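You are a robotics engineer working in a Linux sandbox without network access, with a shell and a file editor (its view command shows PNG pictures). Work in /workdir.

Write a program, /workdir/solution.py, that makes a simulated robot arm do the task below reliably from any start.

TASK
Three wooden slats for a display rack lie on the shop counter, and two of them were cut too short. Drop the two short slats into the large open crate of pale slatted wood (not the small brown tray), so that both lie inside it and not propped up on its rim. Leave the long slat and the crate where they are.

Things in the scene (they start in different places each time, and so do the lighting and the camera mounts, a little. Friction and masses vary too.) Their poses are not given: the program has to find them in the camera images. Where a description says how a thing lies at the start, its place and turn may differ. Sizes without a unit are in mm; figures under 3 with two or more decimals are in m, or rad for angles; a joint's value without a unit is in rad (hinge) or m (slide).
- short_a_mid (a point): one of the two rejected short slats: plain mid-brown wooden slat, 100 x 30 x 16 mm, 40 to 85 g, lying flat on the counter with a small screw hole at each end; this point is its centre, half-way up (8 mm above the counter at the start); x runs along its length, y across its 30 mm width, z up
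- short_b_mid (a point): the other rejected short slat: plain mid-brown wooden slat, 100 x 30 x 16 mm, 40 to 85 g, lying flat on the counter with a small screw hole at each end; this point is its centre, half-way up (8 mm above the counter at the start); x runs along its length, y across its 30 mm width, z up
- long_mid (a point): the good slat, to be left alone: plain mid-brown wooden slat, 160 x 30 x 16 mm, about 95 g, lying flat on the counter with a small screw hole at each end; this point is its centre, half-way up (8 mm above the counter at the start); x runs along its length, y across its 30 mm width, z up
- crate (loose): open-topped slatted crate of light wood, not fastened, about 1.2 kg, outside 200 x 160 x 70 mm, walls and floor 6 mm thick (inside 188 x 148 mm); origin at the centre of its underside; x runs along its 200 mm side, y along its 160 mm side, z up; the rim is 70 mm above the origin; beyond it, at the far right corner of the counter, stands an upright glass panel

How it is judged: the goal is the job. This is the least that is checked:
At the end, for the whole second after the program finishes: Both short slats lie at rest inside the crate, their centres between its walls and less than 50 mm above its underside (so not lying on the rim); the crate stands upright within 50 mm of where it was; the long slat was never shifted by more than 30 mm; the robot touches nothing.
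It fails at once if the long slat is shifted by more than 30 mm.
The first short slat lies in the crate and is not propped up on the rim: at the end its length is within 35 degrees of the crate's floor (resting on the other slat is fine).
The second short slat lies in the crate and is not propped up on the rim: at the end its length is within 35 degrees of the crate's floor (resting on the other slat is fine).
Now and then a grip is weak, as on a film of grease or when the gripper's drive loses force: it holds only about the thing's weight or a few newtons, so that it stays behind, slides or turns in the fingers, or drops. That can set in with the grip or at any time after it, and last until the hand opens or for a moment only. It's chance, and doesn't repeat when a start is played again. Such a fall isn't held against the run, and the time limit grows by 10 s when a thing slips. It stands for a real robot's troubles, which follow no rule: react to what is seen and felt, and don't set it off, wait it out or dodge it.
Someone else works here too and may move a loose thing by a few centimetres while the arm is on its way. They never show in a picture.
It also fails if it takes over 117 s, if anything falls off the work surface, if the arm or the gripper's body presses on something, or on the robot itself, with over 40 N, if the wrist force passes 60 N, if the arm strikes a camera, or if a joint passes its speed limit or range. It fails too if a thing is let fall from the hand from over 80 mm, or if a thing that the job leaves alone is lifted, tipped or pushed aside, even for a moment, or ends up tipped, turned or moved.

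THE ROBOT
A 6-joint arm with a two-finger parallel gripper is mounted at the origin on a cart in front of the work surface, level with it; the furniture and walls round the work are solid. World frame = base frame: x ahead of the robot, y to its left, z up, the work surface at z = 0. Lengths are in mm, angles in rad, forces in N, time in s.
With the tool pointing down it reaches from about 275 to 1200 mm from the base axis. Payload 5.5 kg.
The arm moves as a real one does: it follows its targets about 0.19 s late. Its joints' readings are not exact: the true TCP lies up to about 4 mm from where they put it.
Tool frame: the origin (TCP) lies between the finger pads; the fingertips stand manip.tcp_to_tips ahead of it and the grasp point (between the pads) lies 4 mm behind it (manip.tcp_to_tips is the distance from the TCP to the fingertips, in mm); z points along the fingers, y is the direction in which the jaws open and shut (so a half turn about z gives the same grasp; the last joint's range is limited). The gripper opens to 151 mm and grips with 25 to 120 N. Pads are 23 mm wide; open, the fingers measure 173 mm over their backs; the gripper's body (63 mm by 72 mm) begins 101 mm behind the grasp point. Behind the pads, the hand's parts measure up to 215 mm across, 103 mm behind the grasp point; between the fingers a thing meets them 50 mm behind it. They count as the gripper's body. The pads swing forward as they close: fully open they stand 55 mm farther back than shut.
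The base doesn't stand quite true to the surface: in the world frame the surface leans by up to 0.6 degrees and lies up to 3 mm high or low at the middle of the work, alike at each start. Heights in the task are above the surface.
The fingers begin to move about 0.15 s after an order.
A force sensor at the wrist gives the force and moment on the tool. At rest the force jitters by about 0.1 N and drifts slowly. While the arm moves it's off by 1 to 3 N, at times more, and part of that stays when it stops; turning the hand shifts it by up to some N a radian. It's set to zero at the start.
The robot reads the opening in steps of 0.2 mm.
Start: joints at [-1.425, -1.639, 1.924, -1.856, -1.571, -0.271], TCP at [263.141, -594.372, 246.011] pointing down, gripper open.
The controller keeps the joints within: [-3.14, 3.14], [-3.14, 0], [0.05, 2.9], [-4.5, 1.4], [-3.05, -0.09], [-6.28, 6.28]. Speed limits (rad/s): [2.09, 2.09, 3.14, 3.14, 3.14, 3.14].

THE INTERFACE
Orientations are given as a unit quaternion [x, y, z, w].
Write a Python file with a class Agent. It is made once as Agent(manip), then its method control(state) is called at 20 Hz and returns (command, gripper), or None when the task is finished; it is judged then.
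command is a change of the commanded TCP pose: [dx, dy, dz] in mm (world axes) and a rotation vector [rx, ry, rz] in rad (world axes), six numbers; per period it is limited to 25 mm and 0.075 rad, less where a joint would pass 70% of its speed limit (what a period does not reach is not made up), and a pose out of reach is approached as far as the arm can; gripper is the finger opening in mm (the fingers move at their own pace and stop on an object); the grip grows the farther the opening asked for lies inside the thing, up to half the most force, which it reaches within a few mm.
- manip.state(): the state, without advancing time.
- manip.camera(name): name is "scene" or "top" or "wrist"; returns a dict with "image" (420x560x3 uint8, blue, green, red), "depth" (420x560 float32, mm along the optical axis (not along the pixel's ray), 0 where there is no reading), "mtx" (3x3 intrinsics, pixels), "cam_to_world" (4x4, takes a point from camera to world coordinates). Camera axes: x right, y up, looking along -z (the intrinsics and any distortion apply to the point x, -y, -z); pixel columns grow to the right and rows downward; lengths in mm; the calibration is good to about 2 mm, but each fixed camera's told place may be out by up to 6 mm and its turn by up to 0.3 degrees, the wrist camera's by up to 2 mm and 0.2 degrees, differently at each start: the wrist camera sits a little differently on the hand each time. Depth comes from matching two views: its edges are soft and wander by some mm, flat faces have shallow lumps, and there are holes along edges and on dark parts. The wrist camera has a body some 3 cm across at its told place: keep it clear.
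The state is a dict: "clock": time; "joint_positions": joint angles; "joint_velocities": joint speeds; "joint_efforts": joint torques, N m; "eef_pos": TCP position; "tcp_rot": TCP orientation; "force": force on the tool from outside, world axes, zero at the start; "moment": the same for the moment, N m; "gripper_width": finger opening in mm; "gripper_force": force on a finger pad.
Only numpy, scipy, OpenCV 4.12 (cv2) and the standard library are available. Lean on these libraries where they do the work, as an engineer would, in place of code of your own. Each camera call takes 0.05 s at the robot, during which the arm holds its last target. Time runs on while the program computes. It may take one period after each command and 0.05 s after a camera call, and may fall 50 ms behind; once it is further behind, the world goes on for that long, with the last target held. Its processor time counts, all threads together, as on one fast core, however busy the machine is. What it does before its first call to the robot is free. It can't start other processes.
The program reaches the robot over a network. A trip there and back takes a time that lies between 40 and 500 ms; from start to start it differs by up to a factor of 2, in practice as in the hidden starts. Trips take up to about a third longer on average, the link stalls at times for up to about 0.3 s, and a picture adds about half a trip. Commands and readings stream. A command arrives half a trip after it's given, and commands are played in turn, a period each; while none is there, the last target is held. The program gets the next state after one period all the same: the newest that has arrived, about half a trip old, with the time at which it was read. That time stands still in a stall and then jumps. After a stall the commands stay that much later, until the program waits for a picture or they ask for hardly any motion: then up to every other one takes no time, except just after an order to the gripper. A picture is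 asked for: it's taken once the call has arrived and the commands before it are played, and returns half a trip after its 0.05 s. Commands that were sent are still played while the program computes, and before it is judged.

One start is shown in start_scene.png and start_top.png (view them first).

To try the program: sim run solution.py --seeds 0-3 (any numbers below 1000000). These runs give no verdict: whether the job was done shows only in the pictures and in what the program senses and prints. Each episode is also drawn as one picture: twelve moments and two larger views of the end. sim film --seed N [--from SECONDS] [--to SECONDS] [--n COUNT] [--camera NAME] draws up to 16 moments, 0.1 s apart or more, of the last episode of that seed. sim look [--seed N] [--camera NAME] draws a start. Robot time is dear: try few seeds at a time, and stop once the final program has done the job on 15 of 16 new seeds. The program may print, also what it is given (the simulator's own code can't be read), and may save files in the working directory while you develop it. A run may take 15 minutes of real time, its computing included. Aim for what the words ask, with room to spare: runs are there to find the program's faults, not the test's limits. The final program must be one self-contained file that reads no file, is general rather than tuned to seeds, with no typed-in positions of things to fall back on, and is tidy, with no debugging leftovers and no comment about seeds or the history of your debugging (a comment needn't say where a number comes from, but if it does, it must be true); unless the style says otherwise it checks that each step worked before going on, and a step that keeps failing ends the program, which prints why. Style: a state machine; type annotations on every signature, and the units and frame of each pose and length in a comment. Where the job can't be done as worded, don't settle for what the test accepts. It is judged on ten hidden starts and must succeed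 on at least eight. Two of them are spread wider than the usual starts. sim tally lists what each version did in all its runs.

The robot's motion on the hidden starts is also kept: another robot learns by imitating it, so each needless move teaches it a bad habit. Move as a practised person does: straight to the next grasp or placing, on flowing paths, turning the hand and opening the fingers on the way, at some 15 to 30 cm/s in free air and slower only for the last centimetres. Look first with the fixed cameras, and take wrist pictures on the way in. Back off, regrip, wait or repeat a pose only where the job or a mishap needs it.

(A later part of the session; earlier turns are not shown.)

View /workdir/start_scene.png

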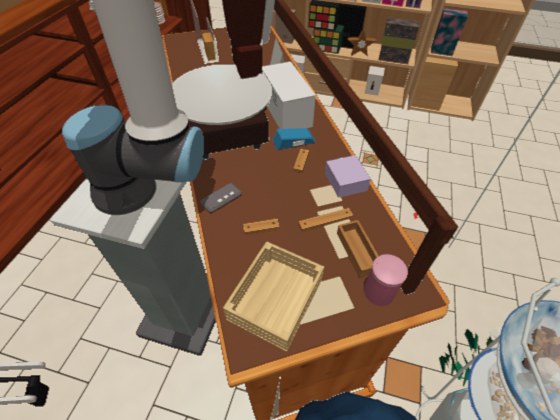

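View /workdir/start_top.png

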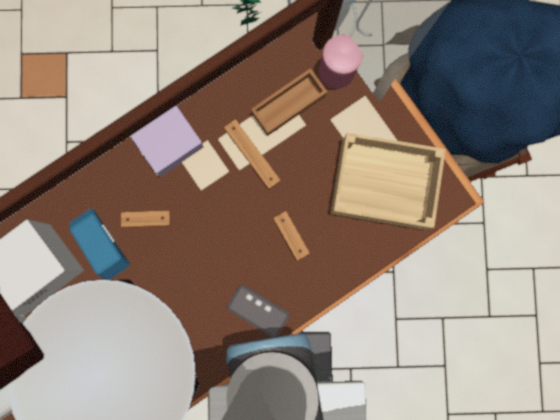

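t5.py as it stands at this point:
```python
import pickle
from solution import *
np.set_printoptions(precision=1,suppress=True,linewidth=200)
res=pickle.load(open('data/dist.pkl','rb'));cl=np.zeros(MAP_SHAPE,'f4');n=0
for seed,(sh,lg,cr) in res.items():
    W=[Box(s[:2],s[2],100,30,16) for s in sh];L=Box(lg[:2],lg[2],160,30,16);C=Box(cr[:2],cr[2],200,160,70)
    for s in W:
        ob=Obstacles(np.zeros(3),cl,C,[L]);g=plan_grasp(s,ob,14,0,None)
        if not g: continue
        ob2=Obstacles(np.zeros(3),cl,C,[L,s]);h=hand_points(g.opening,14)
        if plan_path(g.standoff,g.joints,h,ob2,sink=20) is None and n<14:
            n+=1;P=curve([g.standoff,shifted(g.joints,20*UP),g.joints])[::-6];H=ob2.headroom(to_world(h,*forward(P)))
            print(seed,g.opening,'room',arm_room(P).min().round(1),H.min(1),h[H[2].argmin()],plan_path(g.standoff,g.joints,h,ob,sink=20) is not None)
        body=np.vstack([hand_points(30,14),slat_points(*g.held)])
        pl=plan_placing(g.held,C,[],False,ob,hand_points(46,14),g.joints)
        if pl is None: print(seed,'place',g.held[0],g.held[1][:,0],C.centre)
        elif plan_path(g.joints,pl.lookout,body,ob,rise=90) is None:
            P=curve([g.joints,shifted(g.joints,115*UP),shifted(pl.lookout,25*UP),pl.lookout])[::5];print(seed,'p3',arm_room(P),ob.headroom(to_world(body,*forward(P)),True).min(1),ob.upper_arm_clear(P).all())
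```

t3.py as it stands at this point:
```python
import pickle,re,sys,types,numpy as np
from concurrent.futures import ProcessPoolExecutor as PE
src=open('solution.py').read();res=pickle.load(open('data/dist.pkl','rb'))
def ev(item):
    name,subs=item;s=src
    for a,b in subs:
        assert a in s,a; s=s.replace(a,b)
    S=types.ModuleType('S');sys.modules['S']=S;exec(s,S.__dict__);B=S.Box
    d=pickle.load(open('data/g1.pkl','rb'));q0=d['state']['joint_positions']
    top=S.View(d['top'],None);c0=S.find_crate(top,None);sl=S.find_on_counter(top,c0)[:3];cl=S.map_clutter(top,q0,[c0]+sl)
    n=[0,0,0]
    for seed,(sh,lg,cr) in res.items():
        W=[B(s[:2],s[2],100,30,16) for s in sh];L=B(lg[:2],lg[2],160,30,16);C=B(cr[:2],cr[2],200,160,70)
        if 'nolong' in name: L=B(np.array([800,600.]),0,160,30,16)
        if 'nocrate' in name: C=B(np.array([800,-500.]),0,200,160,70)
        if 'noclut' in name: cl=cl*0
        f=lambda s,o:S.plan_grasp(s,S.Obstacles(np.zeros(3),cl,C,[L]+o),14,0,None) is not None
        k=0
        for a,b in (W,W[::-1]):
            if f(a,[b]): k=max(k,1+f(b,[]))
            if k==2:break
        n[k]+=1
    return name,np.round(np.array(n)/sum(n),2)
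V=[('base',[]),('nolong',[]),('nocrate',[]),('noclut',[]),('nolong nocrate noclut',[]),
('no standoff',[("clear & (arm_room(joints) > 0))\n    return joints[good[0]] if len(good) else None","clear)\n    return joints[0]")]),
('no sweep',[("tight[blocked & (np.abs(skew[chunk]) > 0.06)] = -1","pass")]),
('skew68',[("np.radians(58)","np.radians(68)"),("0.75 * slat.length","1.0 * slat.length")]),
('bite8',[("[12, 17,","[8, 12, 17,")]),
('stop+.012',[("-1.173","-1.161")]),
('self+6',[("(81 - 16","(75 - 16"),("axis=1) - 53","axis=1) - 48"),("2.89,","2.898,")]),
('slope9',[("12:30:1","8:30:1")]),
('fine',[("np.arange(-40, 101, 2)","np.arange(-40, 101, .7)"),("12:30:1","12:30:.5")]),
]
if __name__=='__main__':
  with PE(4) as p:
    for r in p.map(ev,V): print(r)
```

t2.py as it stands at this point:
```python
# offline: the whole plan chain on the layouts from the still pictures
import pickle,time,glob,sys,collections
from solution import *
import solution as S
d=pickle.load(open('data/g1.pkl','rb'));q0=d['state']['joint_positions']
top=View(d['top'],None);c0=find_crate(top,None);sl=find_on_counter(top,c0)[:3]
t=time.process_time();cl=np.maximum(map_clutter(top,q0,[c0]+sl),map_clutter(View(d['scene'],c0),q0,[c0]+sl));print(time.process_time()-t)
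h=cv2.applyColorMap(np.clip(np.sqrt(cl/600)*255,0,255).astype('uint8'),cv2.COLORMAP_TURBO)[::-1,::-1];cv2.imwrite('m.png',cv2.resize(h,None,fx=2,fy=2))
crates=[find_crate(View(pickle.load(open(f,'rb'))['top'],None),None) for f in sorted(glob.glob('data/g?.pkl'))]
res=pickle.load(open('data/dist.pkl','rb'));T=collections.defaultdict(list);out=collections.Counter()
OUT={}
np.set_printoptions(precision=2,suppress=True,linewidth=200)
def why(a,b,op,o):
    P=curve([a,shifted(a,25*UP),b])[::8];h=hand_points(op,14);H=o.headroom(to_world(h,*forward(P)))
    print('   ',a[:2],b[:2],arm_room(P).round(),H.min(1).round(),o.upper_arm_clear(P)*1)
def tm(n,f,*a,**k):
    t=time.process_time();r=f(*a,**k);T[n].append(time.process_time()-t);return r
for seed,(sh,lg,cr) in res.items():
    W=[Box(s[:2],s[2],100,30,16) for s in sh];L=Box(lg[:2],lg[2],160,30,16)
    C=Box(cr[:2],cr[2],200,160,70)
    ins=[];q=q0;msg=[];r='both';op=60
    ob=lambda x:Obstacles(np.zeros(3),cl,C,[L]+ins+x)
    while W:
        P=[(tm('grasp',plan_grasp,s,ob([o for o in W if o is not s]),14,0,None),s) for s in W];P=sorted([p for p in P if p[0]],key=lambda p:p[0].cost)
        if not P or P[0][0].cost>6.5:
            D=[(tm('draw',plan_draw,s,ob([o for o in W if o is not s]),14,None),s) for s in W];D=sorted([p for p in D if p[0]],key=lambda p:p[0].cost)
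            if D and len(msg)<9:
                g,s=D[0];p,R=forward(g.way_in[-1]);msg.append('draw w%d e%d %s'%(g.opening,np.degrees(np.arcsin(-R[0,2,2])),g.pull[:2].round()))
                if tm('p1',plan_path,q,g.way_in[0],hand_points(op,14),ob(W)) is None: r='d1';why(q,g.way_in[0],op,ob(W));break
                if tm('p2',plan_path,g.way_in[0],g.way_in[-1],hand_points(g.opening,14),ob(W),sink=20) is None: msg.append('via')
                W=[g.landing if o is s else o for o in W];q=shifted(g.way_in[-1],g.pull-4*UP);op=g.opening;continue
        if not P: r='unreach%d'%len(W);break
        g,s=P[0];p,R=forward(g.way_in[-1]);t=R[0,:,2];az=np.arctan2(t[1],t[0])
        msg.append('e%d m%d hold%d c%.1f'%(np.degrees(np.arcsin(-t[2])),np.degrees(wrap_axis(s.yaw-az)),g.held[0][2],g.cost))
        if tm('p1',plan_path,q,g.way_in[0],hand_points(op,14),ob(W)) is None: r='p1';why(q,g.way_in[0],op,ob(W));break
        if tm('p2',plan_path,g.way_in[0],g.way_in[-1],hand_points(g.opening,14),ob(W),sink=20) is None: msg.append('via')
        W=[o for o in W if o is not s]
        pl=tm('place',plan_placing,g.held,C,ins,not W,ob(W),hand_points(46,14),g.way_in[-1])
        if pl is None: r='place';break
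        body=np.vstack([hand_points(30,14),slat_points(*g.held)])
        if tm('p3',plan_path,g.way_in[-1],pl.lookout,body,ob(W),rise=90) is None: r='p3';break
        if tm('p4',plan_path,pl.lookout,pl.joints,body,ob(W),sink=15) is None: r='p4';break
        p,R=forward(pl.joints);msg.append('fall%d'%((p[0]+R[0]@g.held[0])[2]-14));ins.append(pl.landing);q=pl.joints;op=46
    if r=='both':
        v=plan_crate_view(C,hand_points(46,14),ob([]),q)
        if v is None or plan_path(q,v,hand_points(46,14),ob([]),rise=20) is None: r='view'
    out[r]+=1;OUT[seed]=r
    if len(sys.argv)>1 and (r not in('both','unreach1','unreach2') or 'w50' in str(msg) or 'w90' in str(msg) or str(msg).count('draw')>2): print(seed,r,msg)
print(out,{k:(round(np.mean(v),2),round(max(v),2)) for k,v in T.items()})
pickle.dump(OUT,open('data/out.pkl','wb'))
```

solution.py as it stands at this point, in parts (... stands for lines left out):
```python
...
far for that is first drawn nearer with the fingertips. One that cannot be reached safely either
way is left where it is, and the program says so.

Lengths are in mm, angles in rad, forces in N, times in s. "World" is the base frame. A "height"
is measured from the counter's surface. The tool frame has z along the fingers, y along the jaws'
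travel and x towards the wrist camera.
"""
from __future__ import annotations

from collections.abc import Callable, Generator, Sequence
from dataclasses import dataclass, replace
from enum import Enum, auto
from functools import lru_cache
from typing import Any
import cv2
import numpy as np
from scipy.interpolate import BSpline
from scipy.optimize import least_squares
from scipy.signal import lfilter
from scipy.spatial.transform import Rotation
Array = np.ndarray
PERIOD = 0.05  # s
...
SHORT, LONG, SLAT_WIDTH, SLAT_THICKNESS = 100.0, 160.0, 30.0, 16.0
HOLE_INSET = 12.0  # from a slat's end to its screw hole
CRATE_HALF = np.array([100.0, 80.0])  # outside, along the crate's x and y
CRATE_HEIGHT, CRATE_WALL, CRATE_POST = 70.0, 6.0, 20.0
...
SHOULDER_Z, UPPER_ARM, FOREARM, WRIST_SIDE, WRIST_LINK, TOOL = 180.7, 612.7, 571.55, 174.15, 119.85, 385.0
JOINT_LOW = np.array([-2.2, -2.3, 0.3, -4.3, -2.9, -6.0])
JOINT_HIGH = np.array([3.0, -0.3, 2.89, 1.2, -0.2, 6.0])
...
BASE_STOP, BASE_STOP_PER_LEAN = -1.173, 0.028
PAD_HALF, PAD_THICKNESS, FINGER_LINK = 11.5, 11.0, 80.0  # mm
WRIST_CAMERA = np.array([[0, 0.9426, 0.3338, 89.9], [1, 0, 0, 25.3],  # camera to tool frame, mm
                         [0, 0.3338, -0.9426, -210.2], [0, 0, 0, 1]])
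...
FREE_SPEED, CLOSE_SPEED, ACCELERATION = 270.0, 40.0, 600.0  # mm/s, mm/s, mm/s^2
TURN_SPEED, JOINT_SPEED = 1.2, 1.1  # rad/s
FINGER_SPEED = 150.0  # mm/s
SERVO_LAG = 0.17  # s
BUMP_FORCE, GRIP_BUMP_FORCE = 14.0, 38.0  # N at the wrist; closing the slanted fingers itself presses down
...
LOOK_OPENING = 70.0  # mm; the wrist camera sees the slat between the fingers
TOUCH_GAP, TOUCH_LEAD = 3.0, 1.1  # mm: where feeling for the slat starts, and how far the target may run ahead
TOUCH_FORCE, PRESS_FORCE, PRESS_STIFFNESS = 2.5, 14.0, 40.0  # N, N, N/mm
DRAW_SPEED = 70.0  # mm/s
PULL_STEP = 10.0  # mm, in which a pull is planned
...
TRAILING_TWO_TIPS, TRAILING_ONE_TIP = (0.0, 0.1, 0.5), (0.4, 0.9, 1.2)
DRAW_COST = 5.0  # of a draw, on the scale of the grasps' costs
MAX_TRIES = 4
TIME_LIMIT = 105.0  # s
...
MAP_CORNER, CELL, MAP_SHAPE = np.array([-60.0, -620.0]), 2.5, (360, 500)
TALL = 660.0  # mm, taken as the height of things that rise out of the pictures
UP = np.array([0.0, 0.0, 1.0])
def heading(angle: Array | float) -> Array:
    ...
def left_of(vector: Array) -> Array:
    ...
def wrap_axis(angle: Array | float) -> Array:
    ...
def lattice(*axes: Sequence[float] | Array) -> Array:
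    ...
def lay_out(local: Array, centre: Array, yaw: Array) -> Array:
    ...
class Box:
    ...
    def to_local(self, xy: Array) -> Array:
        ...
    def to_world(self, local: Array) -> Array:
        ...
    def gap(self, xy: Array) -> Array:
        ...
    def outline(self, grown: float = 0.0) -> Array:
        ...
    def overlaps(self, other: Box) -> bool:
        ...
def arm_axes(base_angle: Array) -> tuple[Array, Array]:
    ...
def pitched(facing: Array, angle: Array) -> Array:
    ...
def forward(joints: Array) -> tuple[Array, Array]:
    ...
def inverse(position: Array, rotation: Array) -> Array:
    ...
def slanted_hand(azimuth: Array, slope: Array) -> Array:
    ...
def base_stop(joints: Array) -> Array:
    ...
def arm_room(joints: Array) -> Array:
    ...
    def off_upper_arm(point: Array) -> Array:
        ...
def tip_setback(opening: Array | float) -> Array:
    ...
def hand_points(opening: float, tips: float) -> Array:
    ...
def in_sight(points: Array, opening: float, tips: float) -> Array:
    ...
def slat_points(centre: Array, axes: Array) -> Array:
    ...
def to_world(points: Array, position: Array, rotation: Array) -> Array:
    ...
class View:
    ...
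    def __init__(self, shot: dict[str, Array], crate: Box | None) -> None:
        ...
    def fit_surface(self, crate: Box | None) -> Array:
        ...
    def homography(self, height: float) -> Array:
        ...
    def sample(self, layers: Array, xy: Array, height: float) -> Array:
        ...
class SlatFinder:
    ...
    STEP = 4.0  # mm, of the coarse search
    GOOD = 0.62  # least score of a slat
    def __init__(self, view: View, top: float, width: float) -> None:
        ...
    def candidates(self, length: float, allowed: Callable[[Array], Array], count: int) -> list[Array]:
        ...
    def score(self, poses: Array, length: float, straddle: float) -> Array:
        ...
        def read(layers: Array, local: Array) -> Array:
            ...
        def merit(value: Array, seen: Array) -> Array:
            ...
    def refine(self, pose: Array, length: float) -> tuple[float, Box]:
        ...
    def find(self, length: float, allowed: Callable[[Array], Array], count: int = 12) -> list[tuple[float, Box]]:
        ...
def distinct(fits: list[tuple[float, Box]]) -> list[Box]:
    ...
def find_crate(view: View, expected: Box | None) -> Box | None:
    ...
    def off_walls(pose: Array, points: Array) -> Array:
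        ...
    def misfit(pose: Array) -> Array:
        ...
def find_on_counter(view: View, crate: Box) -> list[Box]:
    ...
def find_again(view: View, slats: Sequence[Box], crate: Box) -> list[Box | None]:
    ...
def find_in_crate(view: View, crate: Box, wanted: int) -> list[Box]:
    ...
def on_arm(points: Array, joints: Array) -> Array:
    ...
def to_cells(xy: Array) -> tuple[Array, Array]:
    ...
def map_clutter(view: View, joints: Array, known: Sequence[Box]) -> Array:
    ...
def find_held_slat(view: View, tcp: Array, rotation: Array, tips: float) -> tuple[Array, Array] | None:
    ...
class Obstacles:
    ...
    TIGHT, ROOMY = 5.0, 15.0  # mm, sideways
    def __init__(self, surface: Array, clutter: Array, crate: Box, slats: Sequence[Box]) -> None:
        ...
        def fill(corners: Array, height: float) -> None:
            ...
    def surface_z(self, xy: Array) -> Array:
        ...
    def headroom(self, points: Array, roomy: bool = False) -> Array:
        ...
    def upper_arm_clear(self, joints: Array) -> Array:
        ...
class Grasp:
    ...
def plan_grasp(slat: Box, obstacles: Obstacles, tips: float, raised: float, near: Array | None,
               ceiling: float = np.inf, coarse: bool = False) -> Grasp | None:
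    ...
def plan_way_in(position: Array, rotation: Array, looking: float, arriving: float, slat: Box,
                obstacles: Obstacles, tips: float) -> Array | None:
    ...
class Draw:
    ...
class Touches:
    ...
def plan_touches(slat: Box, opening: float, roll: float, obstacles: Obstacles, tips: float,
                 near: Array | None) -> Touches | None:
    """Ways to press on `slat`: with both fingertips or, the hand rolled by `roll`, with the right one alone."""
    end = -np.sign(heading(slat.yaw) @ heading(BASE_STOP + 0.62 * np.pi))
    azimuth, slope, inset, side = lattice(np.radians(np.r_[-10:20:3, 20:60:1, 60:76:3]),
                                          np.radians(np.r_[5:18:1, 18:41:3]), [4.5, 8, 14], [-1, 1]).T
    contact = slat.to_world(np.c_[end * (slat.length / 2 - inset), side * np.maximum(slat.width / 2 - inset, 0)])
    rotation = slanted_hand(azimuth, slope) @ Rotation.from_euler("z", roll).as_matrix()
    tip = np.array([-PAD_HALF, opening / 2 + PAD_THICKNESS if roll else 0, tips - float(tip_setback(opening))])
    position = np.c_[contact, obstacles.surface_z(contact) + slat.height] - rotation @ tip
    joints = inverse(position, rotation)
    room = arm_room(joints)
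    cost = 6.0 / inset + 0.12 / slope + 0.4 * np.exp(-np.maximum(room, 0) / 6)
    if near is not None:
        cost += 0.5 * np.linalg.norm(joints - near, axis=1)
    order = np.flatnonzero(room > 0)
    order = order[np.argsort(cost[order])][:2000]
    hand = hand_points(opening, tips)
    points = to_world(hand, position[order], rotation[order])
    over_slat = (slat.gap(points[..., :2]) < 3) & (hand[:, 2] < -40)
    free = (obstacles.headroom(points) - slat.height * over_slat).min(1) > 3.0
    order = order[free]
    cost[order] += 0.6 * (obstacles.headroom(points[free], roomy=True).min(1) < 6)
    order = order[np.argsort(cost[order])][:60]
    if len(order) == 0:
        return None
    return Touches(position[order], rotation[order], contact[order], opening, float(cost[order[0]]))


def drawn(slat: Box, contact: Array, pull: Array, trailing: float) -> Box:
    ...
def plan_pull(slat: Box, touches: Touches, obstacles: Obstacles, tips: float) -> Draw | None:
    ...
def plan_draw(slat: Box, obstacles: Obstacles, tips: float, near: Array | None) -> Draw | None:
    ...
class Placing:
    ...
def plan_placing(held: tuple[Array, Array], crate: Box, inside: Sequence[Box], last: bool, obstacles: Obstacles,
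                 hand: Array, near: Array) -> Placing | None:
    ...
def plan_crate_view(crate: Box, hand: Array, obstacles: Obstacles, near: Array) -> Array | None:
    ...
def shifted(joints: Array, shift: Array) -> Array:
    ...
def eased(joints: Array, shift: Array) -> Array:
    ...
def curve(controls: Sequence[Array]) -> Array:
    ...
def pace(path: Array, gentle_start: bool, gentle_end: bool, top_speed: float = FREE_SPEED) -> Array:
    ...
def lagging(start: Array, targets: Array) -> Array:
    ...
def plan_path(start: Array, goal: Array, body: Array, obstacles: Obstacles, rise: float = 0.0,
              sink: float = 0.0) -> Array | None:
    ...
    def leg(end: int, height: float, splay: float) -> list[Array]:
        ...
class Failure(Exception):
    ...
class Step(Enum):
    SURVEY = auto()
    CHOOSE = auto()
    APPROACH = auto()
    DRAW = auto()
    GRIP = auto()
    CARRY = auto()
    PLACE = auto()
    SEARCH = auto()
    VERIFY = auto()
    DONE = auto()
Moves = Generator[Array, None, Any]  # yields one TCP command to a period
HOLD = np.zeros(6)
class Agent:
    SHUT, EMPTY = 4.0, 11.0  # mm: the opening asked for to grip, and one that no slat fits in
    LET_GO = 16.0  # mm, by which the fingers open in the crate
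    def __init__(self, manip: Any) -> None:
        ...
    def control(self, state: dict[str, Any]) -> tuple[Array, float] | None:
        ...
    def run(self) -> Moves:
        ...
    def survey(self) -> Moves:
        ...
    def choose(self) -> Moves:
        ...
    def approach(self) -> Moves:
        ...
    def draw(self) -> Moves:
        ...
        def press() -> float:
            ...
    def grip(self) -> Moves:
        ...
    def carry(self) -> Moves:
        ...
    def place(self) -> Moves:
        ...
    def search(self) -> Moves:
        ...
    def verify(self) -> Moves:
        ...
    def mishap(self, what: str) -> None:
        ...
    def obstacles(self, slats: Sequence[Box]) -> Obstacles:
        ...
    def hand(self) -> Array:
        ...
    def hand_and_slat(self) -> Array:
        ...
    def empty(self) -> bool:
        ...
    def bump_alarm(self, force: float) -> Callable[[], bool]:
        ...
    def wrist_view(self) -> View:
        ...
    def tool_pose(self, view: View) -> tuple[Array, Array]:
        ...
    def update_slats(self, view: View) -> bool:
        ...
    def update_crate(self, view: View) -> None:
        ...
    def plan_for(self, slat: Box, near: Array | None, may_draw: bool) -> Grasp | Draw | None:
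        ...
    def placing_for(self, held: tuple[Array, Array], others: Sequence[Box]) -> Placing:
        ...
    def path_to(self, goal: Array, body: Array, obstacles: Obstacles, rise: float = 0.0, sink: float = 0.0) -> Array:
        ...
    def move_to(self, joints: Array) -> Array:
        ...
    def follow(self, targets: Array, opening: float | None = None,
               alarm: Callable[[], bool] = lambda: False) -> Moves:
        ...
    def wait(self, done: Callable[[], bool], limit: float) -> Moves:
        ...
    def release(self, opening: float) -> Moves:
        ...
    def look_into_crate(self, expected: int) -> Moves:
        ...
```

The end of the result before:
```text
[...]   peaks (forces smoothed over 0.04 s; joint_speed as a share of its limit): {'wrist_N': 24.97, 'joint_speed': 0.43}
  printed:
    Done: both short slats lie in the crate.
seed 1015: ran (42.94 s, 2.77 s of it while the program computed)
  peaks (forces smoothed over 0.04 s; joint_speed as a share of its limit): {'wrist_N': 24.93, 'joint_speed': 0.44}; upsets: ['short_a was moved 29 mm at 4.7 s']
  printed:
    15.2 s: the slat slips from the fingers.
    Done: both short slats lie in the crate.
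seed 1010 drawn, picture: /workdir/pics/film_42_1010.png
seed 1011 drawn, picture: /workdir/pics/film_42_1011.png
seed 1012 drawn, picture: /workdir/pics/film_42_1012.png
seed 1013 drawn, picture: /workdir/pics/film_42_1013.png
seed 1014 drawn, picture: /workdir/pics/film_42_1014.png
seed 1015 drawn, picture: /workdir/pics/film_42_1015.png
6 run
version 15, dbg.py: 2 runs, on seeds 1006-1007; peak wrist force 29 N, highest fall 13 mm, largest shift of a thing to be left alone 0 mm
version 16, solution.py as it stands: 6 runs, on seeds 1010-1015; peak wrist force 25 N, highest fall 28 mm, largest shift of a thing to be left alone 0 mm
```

```bash
cd /workdir && cat > ends.py <<'E'
import sys,cv2,numpy as np
ims=[]
for f in sys.argv[1:]:
    im=cv2.imread(f)[675:];im=cv2.resize(im,None,fx=.75,fy=.75,interpolation=cv2.INTER_AREA);cv2.putText(im,f[-8:-4],(10,45),0,1,(0,255,255),2);ims.append(im)
if len(ims)%2: ims.append(ims[0]*0)
cv2.imwrite('m.png',np.vstack([np.hstack(ims[i:i+2]) for i in range(0,len(ims),2)]))
E
python3 ends.py pics/film_42_101?.png; sim film --seed 1015 --from 12.5 --to 17 --n 16 --camera wrist
```

View /workdir/m.png

```text
picture: /workdir/pics/part_8_1015.png
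```

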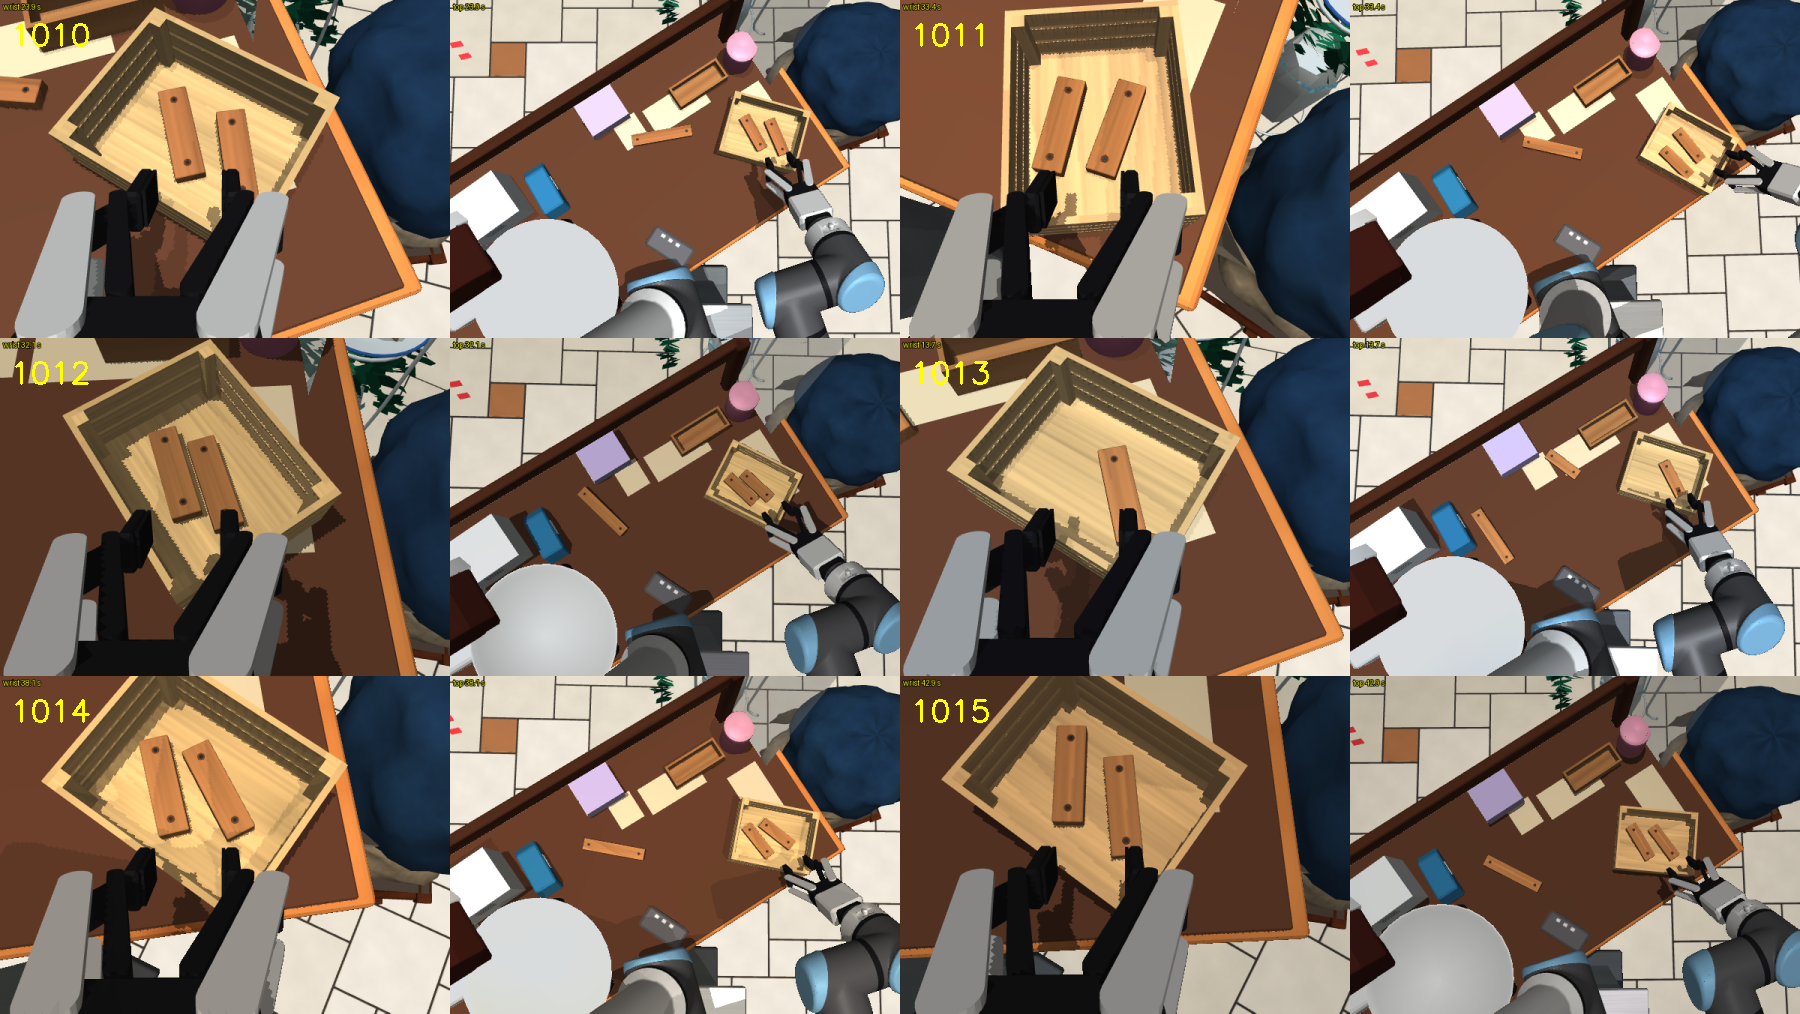

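View /workdir/pics/part_8_1015.png

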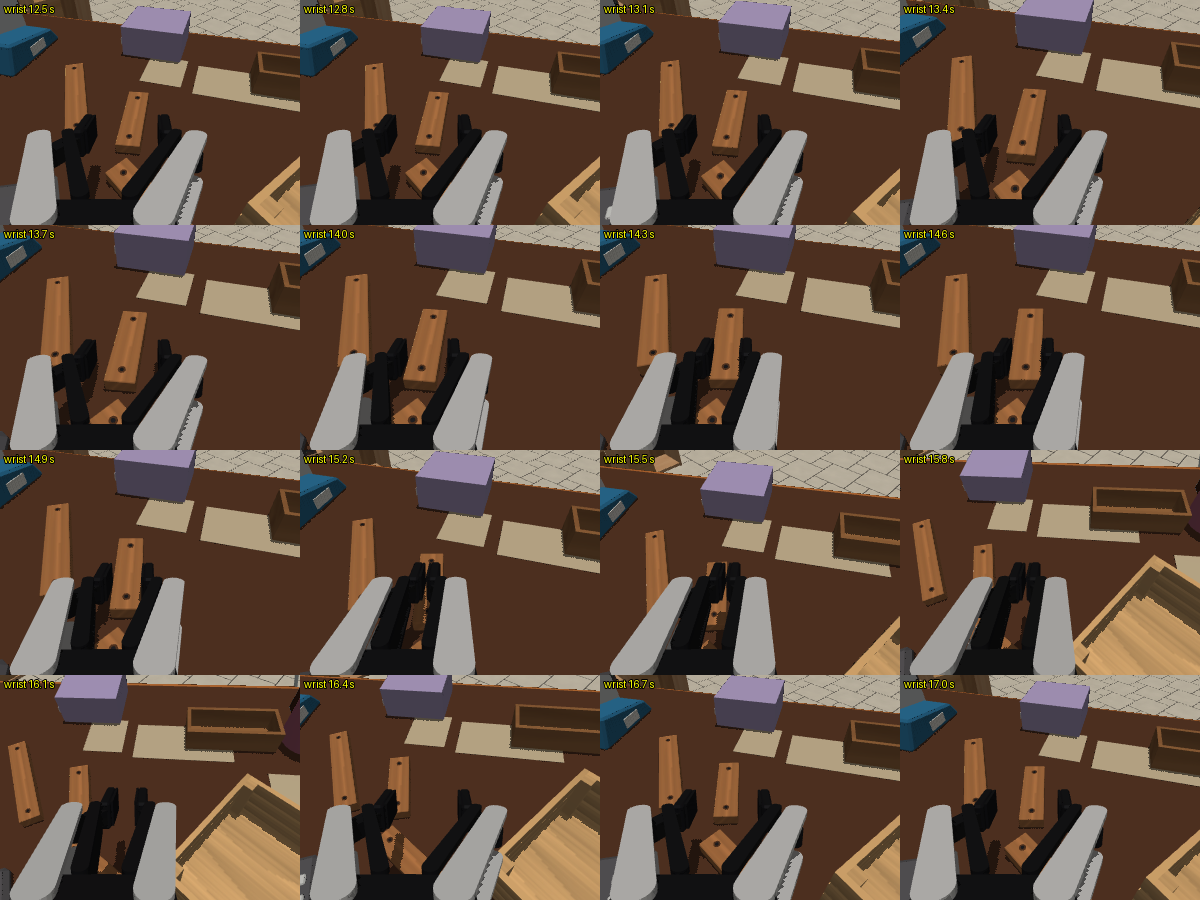

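```bash
cd /workdir && sim run solution.py --seeds 1016-1020; sim tally | tail -1; python3 ends.py $(ls -t pics/film_*_10??.png | head -5 | sort)
```

View /workdir/m.png

```text
seed 1016: ran (33.24 s, 1.98 s of it while the program computed)
  peaks (forces smoothed over 0.04 s; joint_speed as a share of its limit): {'wrist_N': 31.18, 'joint_speed': 0.44}; upsets: ['short_a was moved 24 mm at 7.5 s']
  printed:
    Done: both short slats lie in the crate.
seed 1017: ran (22.72 s, 1.95 s of it while the program computed)
  peaks (forces smoothed over 0.04 s; joint_speed as a share of its limit): {'wrist_N': 22.67, 'joint_speed': 0.35}
  printed:
    Stopped in VERIFY: 1 of 2 slats in the crate; no safe grasp at (589, 31) mm, because the scale keeps the base from turning that way.
seed 1018: ran (33.52 s, 1.8 s of it while the program computed)
  peaks (forces smoothed over 0.04 s; joint_speed as a share of its limit): {'wrist_N': 21.14, 'joint_speed': 0.43}
  printed:
    Done: both short slats lie in the crate.
seed 1019: ran (23.5 s, 1.16 s of it while the program computed)
  peaks (forces smoothed over 0.04 s; joint_speed as a share of its limit): {'wrist_N': 17.62, 'joint_speed': 0.4}; upsets: ['short_a was moved 17 mm at 4.1 s']
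  printed:
    Done: both short slats lie in the crate.
seed 1020: ran (22.67 s, 2.16 s of it while the program computed)
  peaks (forces smoothed over 0.04 s; joint_speed as a share of its limit): {'wrist_N': 20.54, 'joint_speed': 0.41}
  printed:
    Stopped in VERIFY: 1 of 2 slats in the crate; no safe grasp at (563, 113) mm, because the scale keeps the base from turning that way.
seed 1016 drawn, picture: /workdir/pics/film_47_1016.png
seed 1017 drawn, picture: /workdir/pics/film_47_1017.png
seed 1018 drawn, picture: /workdir/pics/film_47_1018.png
seed 1019 drawn, picture: /workdir/pics/film_47_1019.png
seed 1020 drawn, picture: /workdir/pics/film_47_1020.png
5 run
version 16, solution.py as it stands: 11 runs, on seeds 1010-1020; peak wrist force 31 N, highest fall 28 mm, largest shift of a thing to be left alone 0 mm
```

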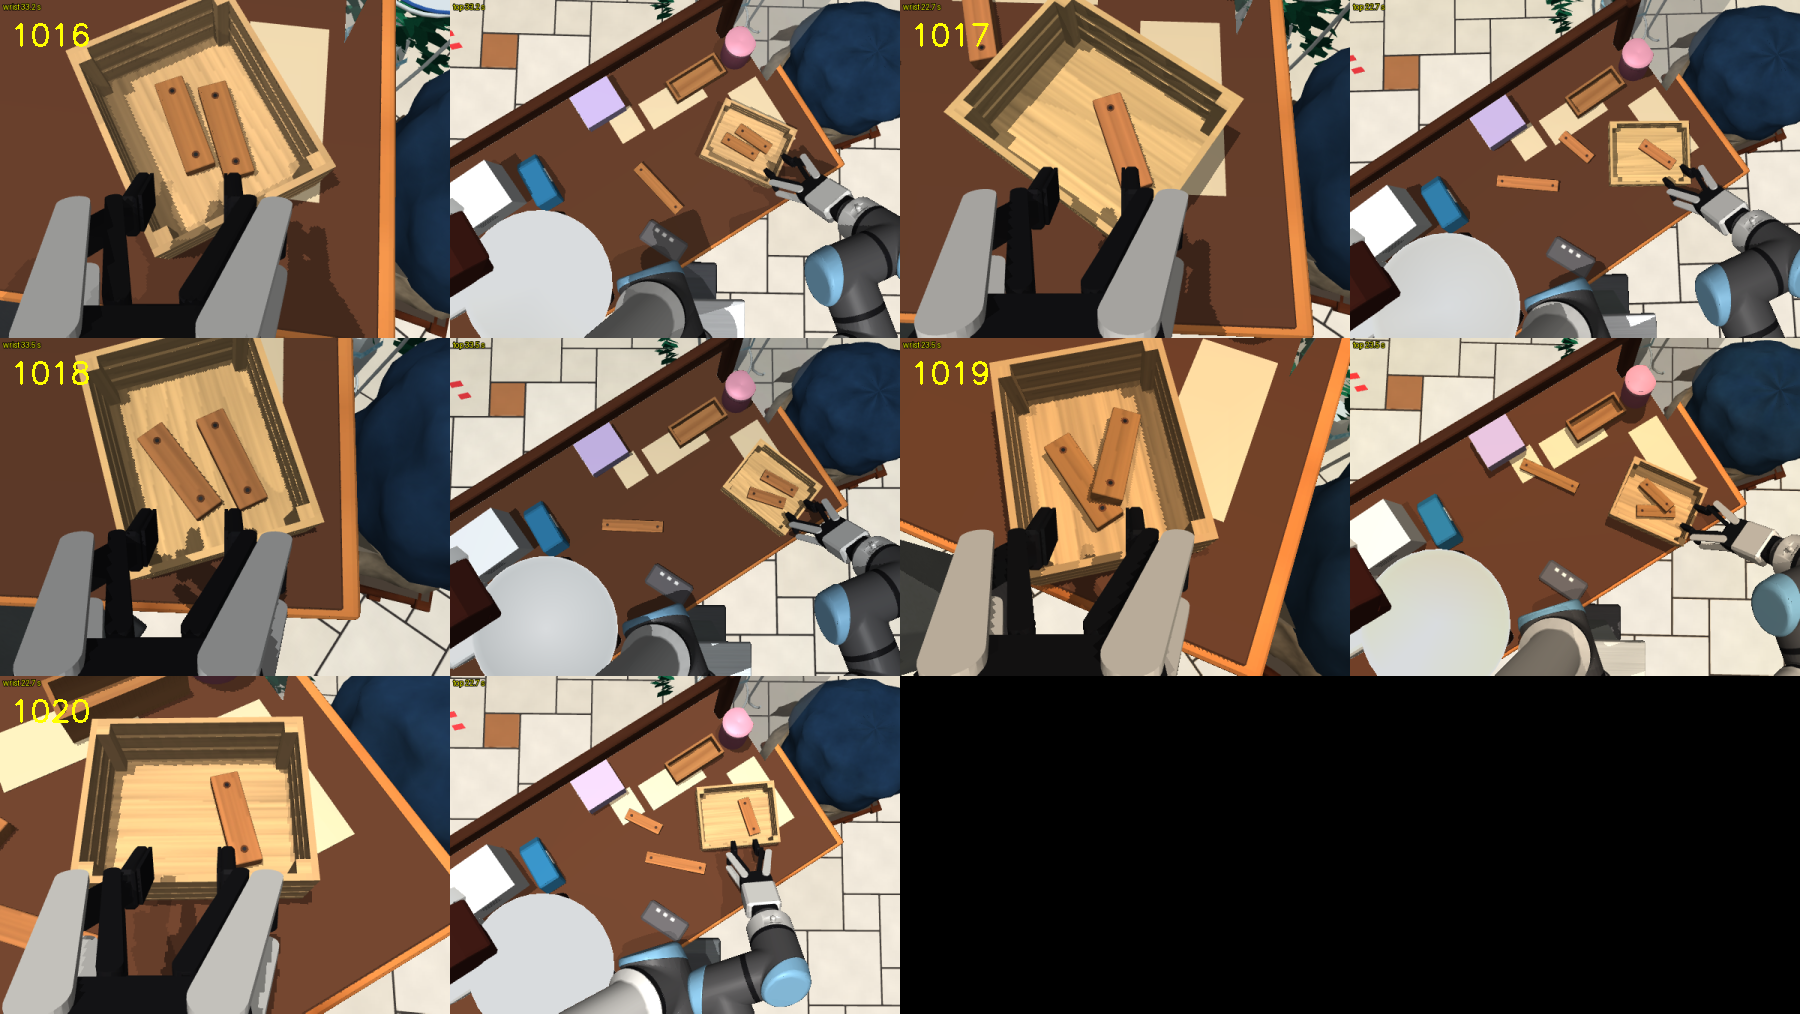

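```bash
cd /workdir && export OMP_NUM_THREADS=1 OPENBLAS_NUM_THREADS=1; nproc; cat > t3.py <<'E'
import pickle,collections
from solution import *
d=pickle.load(open('data/g1.pkl','rb'));q0=d['state']['joint_positions']
top=View(d['top'],None);c0=find_crate(top,None);sl=find_on_counter(top,c0)[:3]
cl=np.maximum(map_clutter(top,q0,[c0]+sl),map_clutter(View(d['scene'],c0),q0,[c0]+sl))
res=pickle.load(open('data/dist.pkl','rb'));O=pickle.load(open('data/out.pkl','rb'))
far=Box(np.array([800.,-550]),0,200,160,70);ims=[];cnt=collections.Counter();bad=[]
for seed,(sh,lg,cr) in res.items():
    if O[seed]=='both':continue
    W=[Box(s[:2],s[2],100,30,16) for s in sh];L=Box(lg[:2],lg[2],160,30,16);C=Box(cr[:2],cr[2],200,160,70)
    ob=Obstacles(np.zeros(3),cl,C,[L]);free=Obstacles(np.zeros(3),cl*0,far,[])
    im=np.full((250,300,3),255,np.uint8);f=lambda P:np.int32(np.c_[170-P[:,1]*.42,330-P[:,0]*.42])
    cv2.fillPoly(im,[f(C.outline())],(120,200,230));cv2.fillPoly(im,[f(L.outline())],(90,90,90));r=[]
    for s in W:
        if plan_grasp(s,ob,14,0,None) or plan_draw(s,ob,14,None): k='ok'
        elif not plan_touches(s,0,0,free,14,None): k='far'
        elif not any(plan_touches(s,o,ro,ob,14,None) for o,ro in((0,0),(50,.35),(90,.35))): k='notouch'
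        else: k='nopull'
        r.append(k);cv2.fillPoly(im,[f(s.outline())],{'ok':(0,160,0),'far':(0,0,0),'notouch':(255,0,0),'nopull':(0,0,255)}[k])
    k='far' if 'far' in r else 'notouch' if 'notouch' in r else 'nopull' if 'nopull' in r else 'ok';cnt[k]+=1
    if k!='far': cv2.putText(im,str(seed),(5,20),0,.6,(0,0,0));cv2.rectangle(im,(0,0),(299,249),0);ims.append(im);bad.append(seed)
print(cnt);ims+=[ims[0]*0]*(-len(ims)%6)
cv2.imwrite('m.png',np.vstack([np.hstack(ims[i:i+6]) for i in range(0,len(ims),6)]))
E
python3 t3.py
```

View /workdir/m.png

```text
1
Counter({'far': 21, 'notouch': 16, 'nopull': 9})
```

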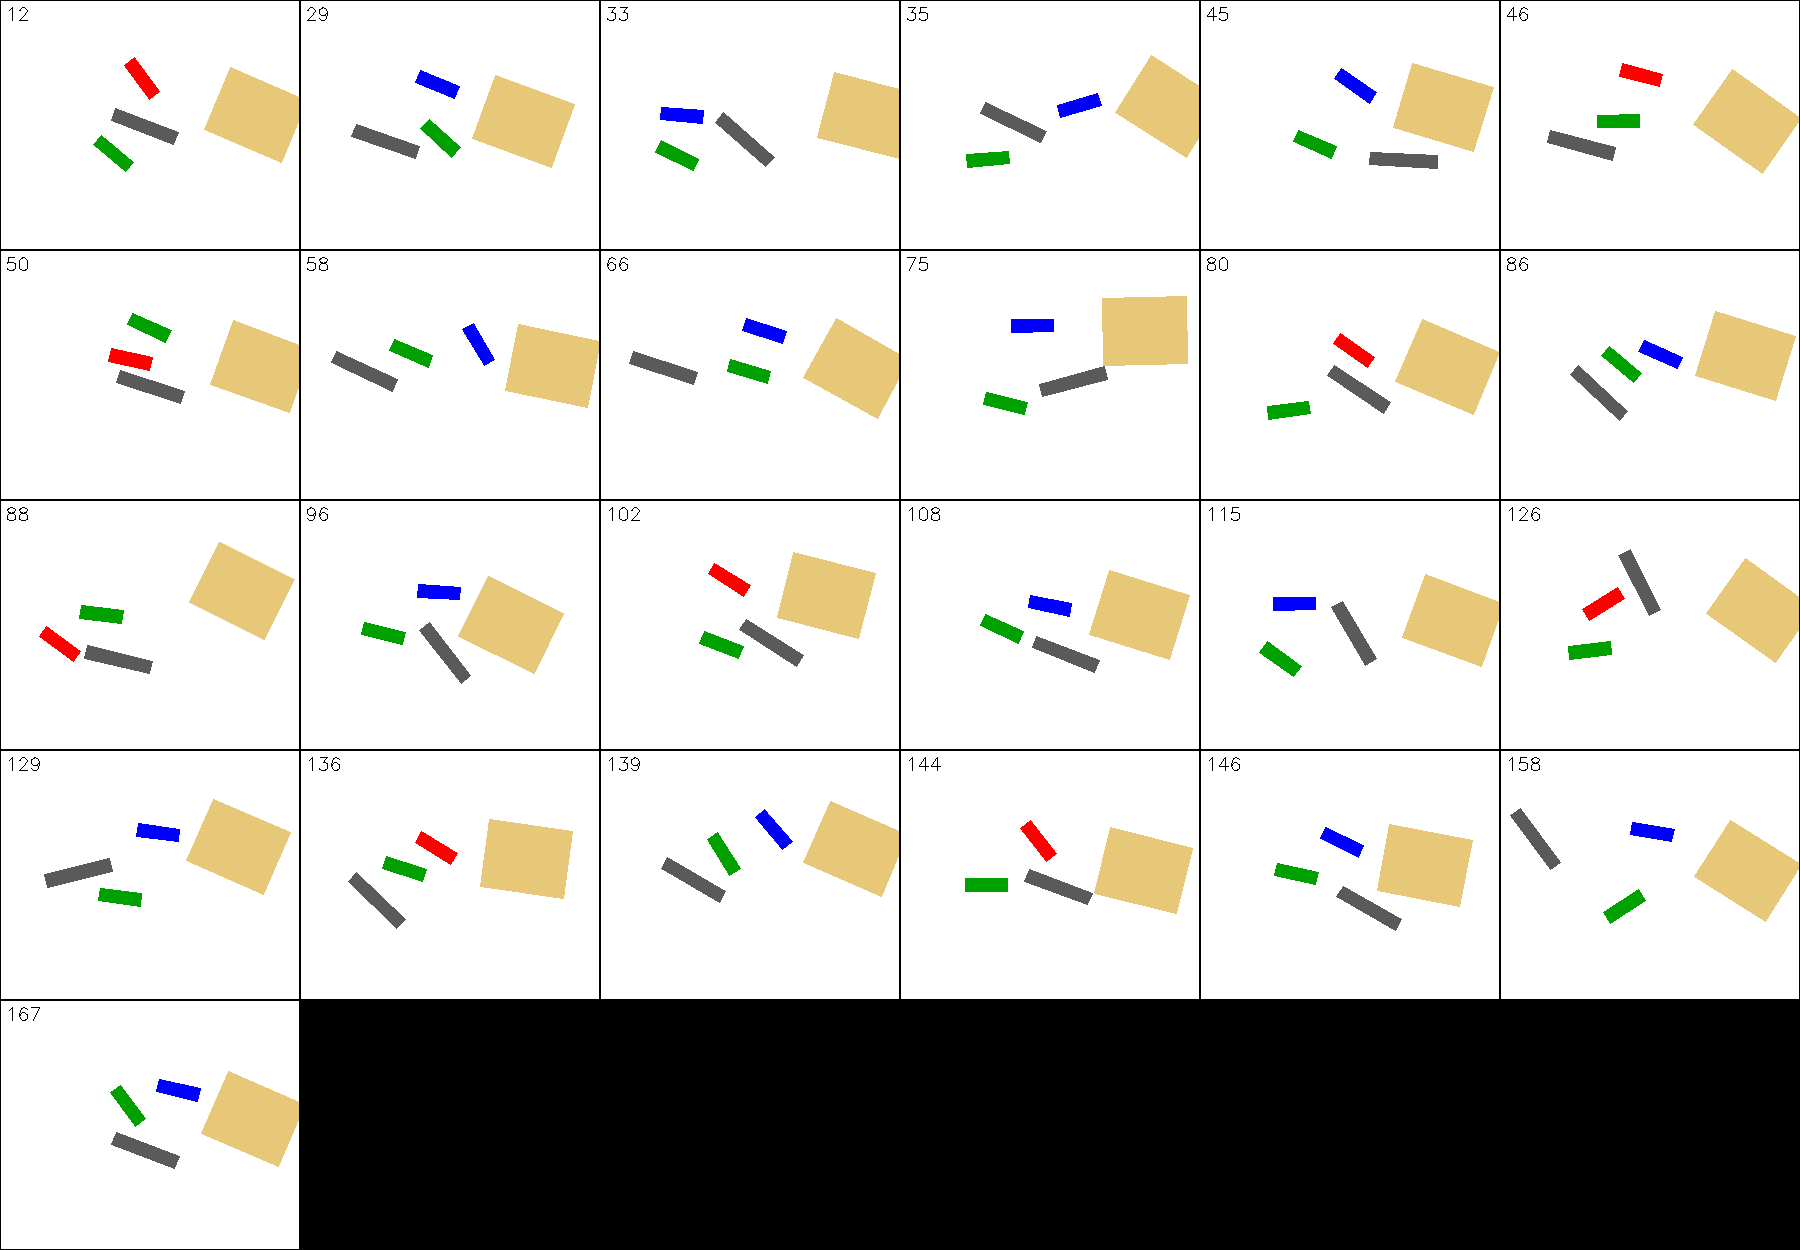

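```bash
cd /workdir && export OMP_NUM_THREADS=1 OPENBLAS_NUM_THREADS=1; cat > t4.py <<'E'
import pickle,collections
src=open('solution.py').read().replace("opening / 2 + PAD_THICKNESS if roll else 0","np.sign(roll)*(opening / 2 + PAD_THICKNESS)")
exec(src.replace('from __future__ import annotations',''))
d=pickle.load(open('data/g1.pkl','rb'));q0=d['state']['joint_positions']
top=View(d['top'],None);c0=find_crate(top,None);sl=find_on_counter(top,c0)[:3]
cl=np.maximum(map_clutter(top,q0,[c0]+sl),map_clutter(View(d['scene'],c0),q0,[c0]+sl))
res=pickle.load(open('data/dist.pkl','rb'));O=pickle.load(open('data/out.pkl','rb'))
got=collections.defaultdict(list);tch=collections.defaultdict(list)
for seed,(sh,lg,cr) in res.items():
    if O[seed]=='both':continue
    W=[Box(s[:2],s[2],100,30,16) for s in sh];L=Box(lg[:2],lg[2],160,30,16);C=Box(cr[:2],cr[2],200,160,70)
    ob=Obstacles(np.zeros(3),cl,C,[L])
    for s in W:
        if plan_grasp(s,ob,14,0,None) or plan_draw(s,ob,14,None): continue
        for op in (0,25,50,75,100):
          for ro in (-1.4,-.8,-.35,.12,.35,.8,1.4):
            t=plan_touches(s,op,ro,ob,14,None)
            if t:
                tch[op,ro].append(seed)
                if plan_pull(s,t,ob,14): got[op,ro].append(seed)
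for k in sorted(tch): print(k,len(tch[k]),got[k])
print(sorted(set(sum(got.values(),[]))))
E
time python3 t4.py
```

```text
Traceback (most recent call last):
  File "/workdir/t4.py", line 3, in <module>
    exec(src.replace('from __future__ import annotations',''))
    ~~~~^^^^^^^^^^^^^^^^^^^^^^^^^^^^^^^^^^^^^^^^^^^^^^^^^^^^^^
  File "<string>", line 103, in <module>
  File "<string>", line 129, in Box
NameError: name 'Box' is not defined

real	0m0.575s
user	0m0.497s
sys	0m0.071s
```

```bash
cd /workdir && export OMP_NUM_THREADS=1 OPENBLAS_NUM_THREADS=1; sed -i "s/exec(src.replace.*/exec(src)/" t4.py; time python3 t4.py
```

```text
(0, -1.4) 9 [13, 35, 86, 139]
(0, -0.8) 6 [13]
(0, -0.35) 4 [33, 115]
(0, 0.12) 7 [13, 35]
(0, 0.35) 7 []
(0, 0.8) 2 [33]
(0, 1.4) 4 []
(25, -1.4) 9 [35, 86, 139]
(25, -0.8) 6 []
(25, -0.35) 4 [33, 126]
(25, 0.12) 9 [35]
(25, 0.35) 8 [126]
(25, 0.8) 6 []
(25, 1.4) 4 []
(50, -1.4) 9 [35, 86, 139]
(50, -0.8) 9 [35, 86, 139]
(50, -0.35) 3 [33]
(50, 0.12) 10 [35]
(50, 0.35) 8 []
(50, 0.8) 3 []
(50, 1.4) 4 []
(75, -1.4) 8 [35, 86, 139]
(75, -0.8) 8 [35, 86, 139]
(75, -0.35) 3 []
(75, 0.12) 9 [35, 46]
(75, 0.35) 9 []
(75, 0.8) 4 []
(75, 1.4) 5 []
(100, -1.4) 5 [35, 86, 139]
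(100, -0.8) 7 [35, 86, 139]
(100, -0.35) 2 []
(100, 0.12) 10 [46]
(100, 0.35) 11 []
(100, 0.8) 4 []
(100, 1.4) 4 []
[13, 33, 35, 46, 86, 115, 126, 139]

real	1m30.600s
user	1m28.589s
sys	0m1.988s
```

```bash
cd /workdir && export OMP_NUM_THREADS=1 OPENBLAS_NUM_THREADS=1; cat > t5.py <<'E'
import pickle,collections
from solution import *
d=pickle.load(open('data/g1.pkl','rb'));q0=d['state']['joint_positions']
top=View(d['top'],None);c0=find_crate(top,None);sl=find_on_counter(top,c0)[:3]
cl=np.maximum(map_clutter(top,q0,[c0]+sl),map_clutter(View(d['scene'],c0),q0,[c0]+sl))
res=pickle.load(open('data/dist.pkl','rb'))
for seed in (12,46,50,80,88,102,126,136,144):
    sh,lg,cr=res[seed]
    W=[Box(s[:2],s[2],100,30,16) for s in sh];L=Box(lg[:2],lg[2],160,30,16);C=Box(cr[:2],cr[2],200,160,70)
    ob=Obstacles(np.zeros(3),cl,C,[L])
    for s in W:
        if plan_grasp(s,ob,14,0,None) or plan_draw(s,ob,14,None): continue
        for op,ro in((0,0),(50,.35),(90,.35)):
            t=plan_touches(s,op,ro,ob,14,None)
            if not t: continue
            ways=sum(plan_way_in(t.position[i]+3*UP,t.rotation[i],70,op,s,ob,14) is not None for i in range(min(8,len(t.position))))
            hand=hand_points(op,14);outline = lattice(np.linspace(-0.5, 0.5, 15) * 100, [-15,15]);o=[]
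            tr=TRAILING_ONE_TIP if op else TRAILING_TWO_TIPS
            for dd in range(-200,-59,15):
                st=10*np.r_[heading(np.radians(dd)),0];able=np.ones(len(t.position),bool);m=g=0;best=9
                for c in range(1,20):
                    mv=t.position+c*st;j=np.nan_to_num(inverse(mv,t.rotation));able&=(arm_room(j)>0)&(ob.headroom(to_world(hand,mv,t.rotation)).min(1)>3)
                    m+=able.any()
                    if ob.tight[to_cells(np.vstack([drawn(s,t.contact[0],c*st[:2],k).to_world(outline) for k in tr]))].max()>8:break
                    g=c;G=plan_grasp(drawn(s,t.contact[0],c*st[:2],tr[1]),ob,14,0,None,9)
                    if G:best=min(best,G.cost)
                o.append('%d:h%d/s%d/%.1f'%(dd,m,g,best))
            print(seed,op,len(t.position),'ways',ways,' '.join(o))
E
time python3 t5.py
```

```text
12 0 60 ways 6 -200:h4/s4/9.0 -185:h4/s4/9.0 -170:h5/s5/9.0 -155:h7/s6/9.0 -140:h8/s9/9.0 -125:h4/s12/9.0 -110:h1/s12/9.0 -95:h1/s12/9.0 -80:h1/s14/9.0 -65:h1/s4/9.0
12 50 60 ways 8 -200:h5/s4/9.0 -185:h5/s4/9.0 -170:h5/s5/9.0 -155:h7/s6/9.0 -140:h10/s9/9.0 -125:h5/s12/9.0 -110:h4/s12/9.0 -95:h4/s12/9.0 -80:h3/s14/9.0 -65:h3/s7/9.0
12 90 60 ways 8 -200:h4/s4/9.0 -185:h4/s4/9.0 -170:h5/s5/9.0 -155:h7/s6/9.0 -140:h10/s9/9.0 -125:h6/s12/9.0 -110:h5/s12/9.0 -95:h5/s12/9.0 -80:h5/s14/9.0 -65:h5/s7/9.0
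46 90 40 ways 2 -200:h6/s18/2.2 -185:h8/s19/1.6 -170:h8/s19/0.9 -155:h3/s19/9.0 -140:h2/s11/9.0 -125:h1/s10/9.0 -110:h1/s11/9.0 -95:h1/s12/9.0 -80:h1/s15/9.0 -65:h1/s19/9.0
50 0 60 ways 8 -200:h2/s1/9.0 -185:h1/s0/9.0 -170:h2/s1/9.0 -155:h2/s1/9.0 -140:h2/s1/9.0 -125:h3/s2/9.0 -110:h8/s14/9.0 -95:h5/s14/9.0 -80:h4/s15/4.5 -65:h4/s19/5.1
50 50 60 ways 8 -200:h2/s1/9.0 -185:h2/s1/9.0 -170:h2/s1/9.0 -155:h2/s1/9.0 -140:h3/s2/9.0 -125:h4/s3/9.0 -110:h9/s14/9.0 -95:h7/s14/9.0 -80:h7/s15/9.0 -65:h6/s18/9.0
50 90 60 ways 8 -200:h2/s1/9.0 -185:h2/s1/9.0 -170:h2/s1/9.0 -155:h2/s1/9.0 -140:h3/s2/9.0 -125:h4/s3/9.0 -110:h9/s14/9.0 -95:h8/s14/9.0 -80:h7/s15/9.0 -65:h8/s18/9.0
80 50 4 ways 0 -200:h1/s2/9.0 -185:h2/s3/9.0 -170:h4/s3/9.0 -155:h0/s5/9.0 -140:h0/s6/9.0 -125:h0/s5/9.0 -110:h0/s5/9.0 -95:h0/s6/9.0 -80:h0/s6/9.0 -65:h0/s8/9.0
80 90 39 ways 0 -200:h3/s2/9.0 -185:h4/s3/9.0 -170:h4/s3/9.0 -155:h1/s5/9.0 -140:h0/s6/9.0 -125:h0/s5/9.0 -110:h0/s5/9.0 -95:h0/s6/9.0 -80:h0/s6/9.0 -65:h0/s8/9.0
88 0 3 ways 3 -200:h0/s3/9.0 -185:h0/s4/9.0 -170:h0/s0/9.0 -155:h0/s0/9.0 -140:h1/s0/9.0 -125:h0/s0/9.0 -110:h0/s0/9.0 -95:h0/s0/9.0 -80:h0/s0/9.0 -65:h1/s0/9.0
102 90 4 ways 0 -200:h2/s6/9.0 -185:h2/s6/9.0 -170:h3/s4/9.0 -155:h0/s6/9.0 -140:h0/s8/9.0 -125:h0/s7/9.0 -110:h0/s7/9.0 -95:h0/s7/9.0 -80:h0/s8/9.0 -65:h0/s9/9.0
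126 50 1 ways 0 -200:h0/s19/2.9 -185:h0/s19/1.7 -170:h0/s19/1.1 -155:h0/s19/0.8 -140:h0/s5/9.0 -125:h0/s3/9.0 -110:h0/s3/9.0 -95:h0/s3/9.0 -80:h0/s2/9.0 -65:h0/s2/9.0
136 90 1 ways 0 -200:h0/s17/4.7 -185:h0/s16/2.7 -170:h0/s19/2.0 -155:h0/s19/0.8 -140:h0/s7/9.0 -125:h0/s5/9.0 -110:h0/s5/9.0 -95:h0/s5/9.0 -80:h0/s5/9.0 -65:h0/s6/9.0
144 50 60 ways 8 -200:h3/s2/9.0 -185:h3/s2/9.0 -170:h4/s3/9.0 -155:h4/s3/9.0 -140:h5/s5/9.0 -125:h3/s10/9.0 -110:h2/s10/9.0 -95:h2/s10/9.0 -80:h1/s11/9.0 -65:h1/s13/9.0
144 90 60 ways 8 -200:h3/s2/9.0 -185:h3/s2/9.0 -170:h4/s3/9.0 -155:h4/s3/9.0 -140:h5/s5/9.0 -125:h4/s10/9.0 -110:h3/s10/9.0 -95:h3/s10/9.0 -80:h2/s11/9.0 -65:h3/s13/9.0

real	0m43.282s
user	0m42.909s
sys	0m0.288s
```

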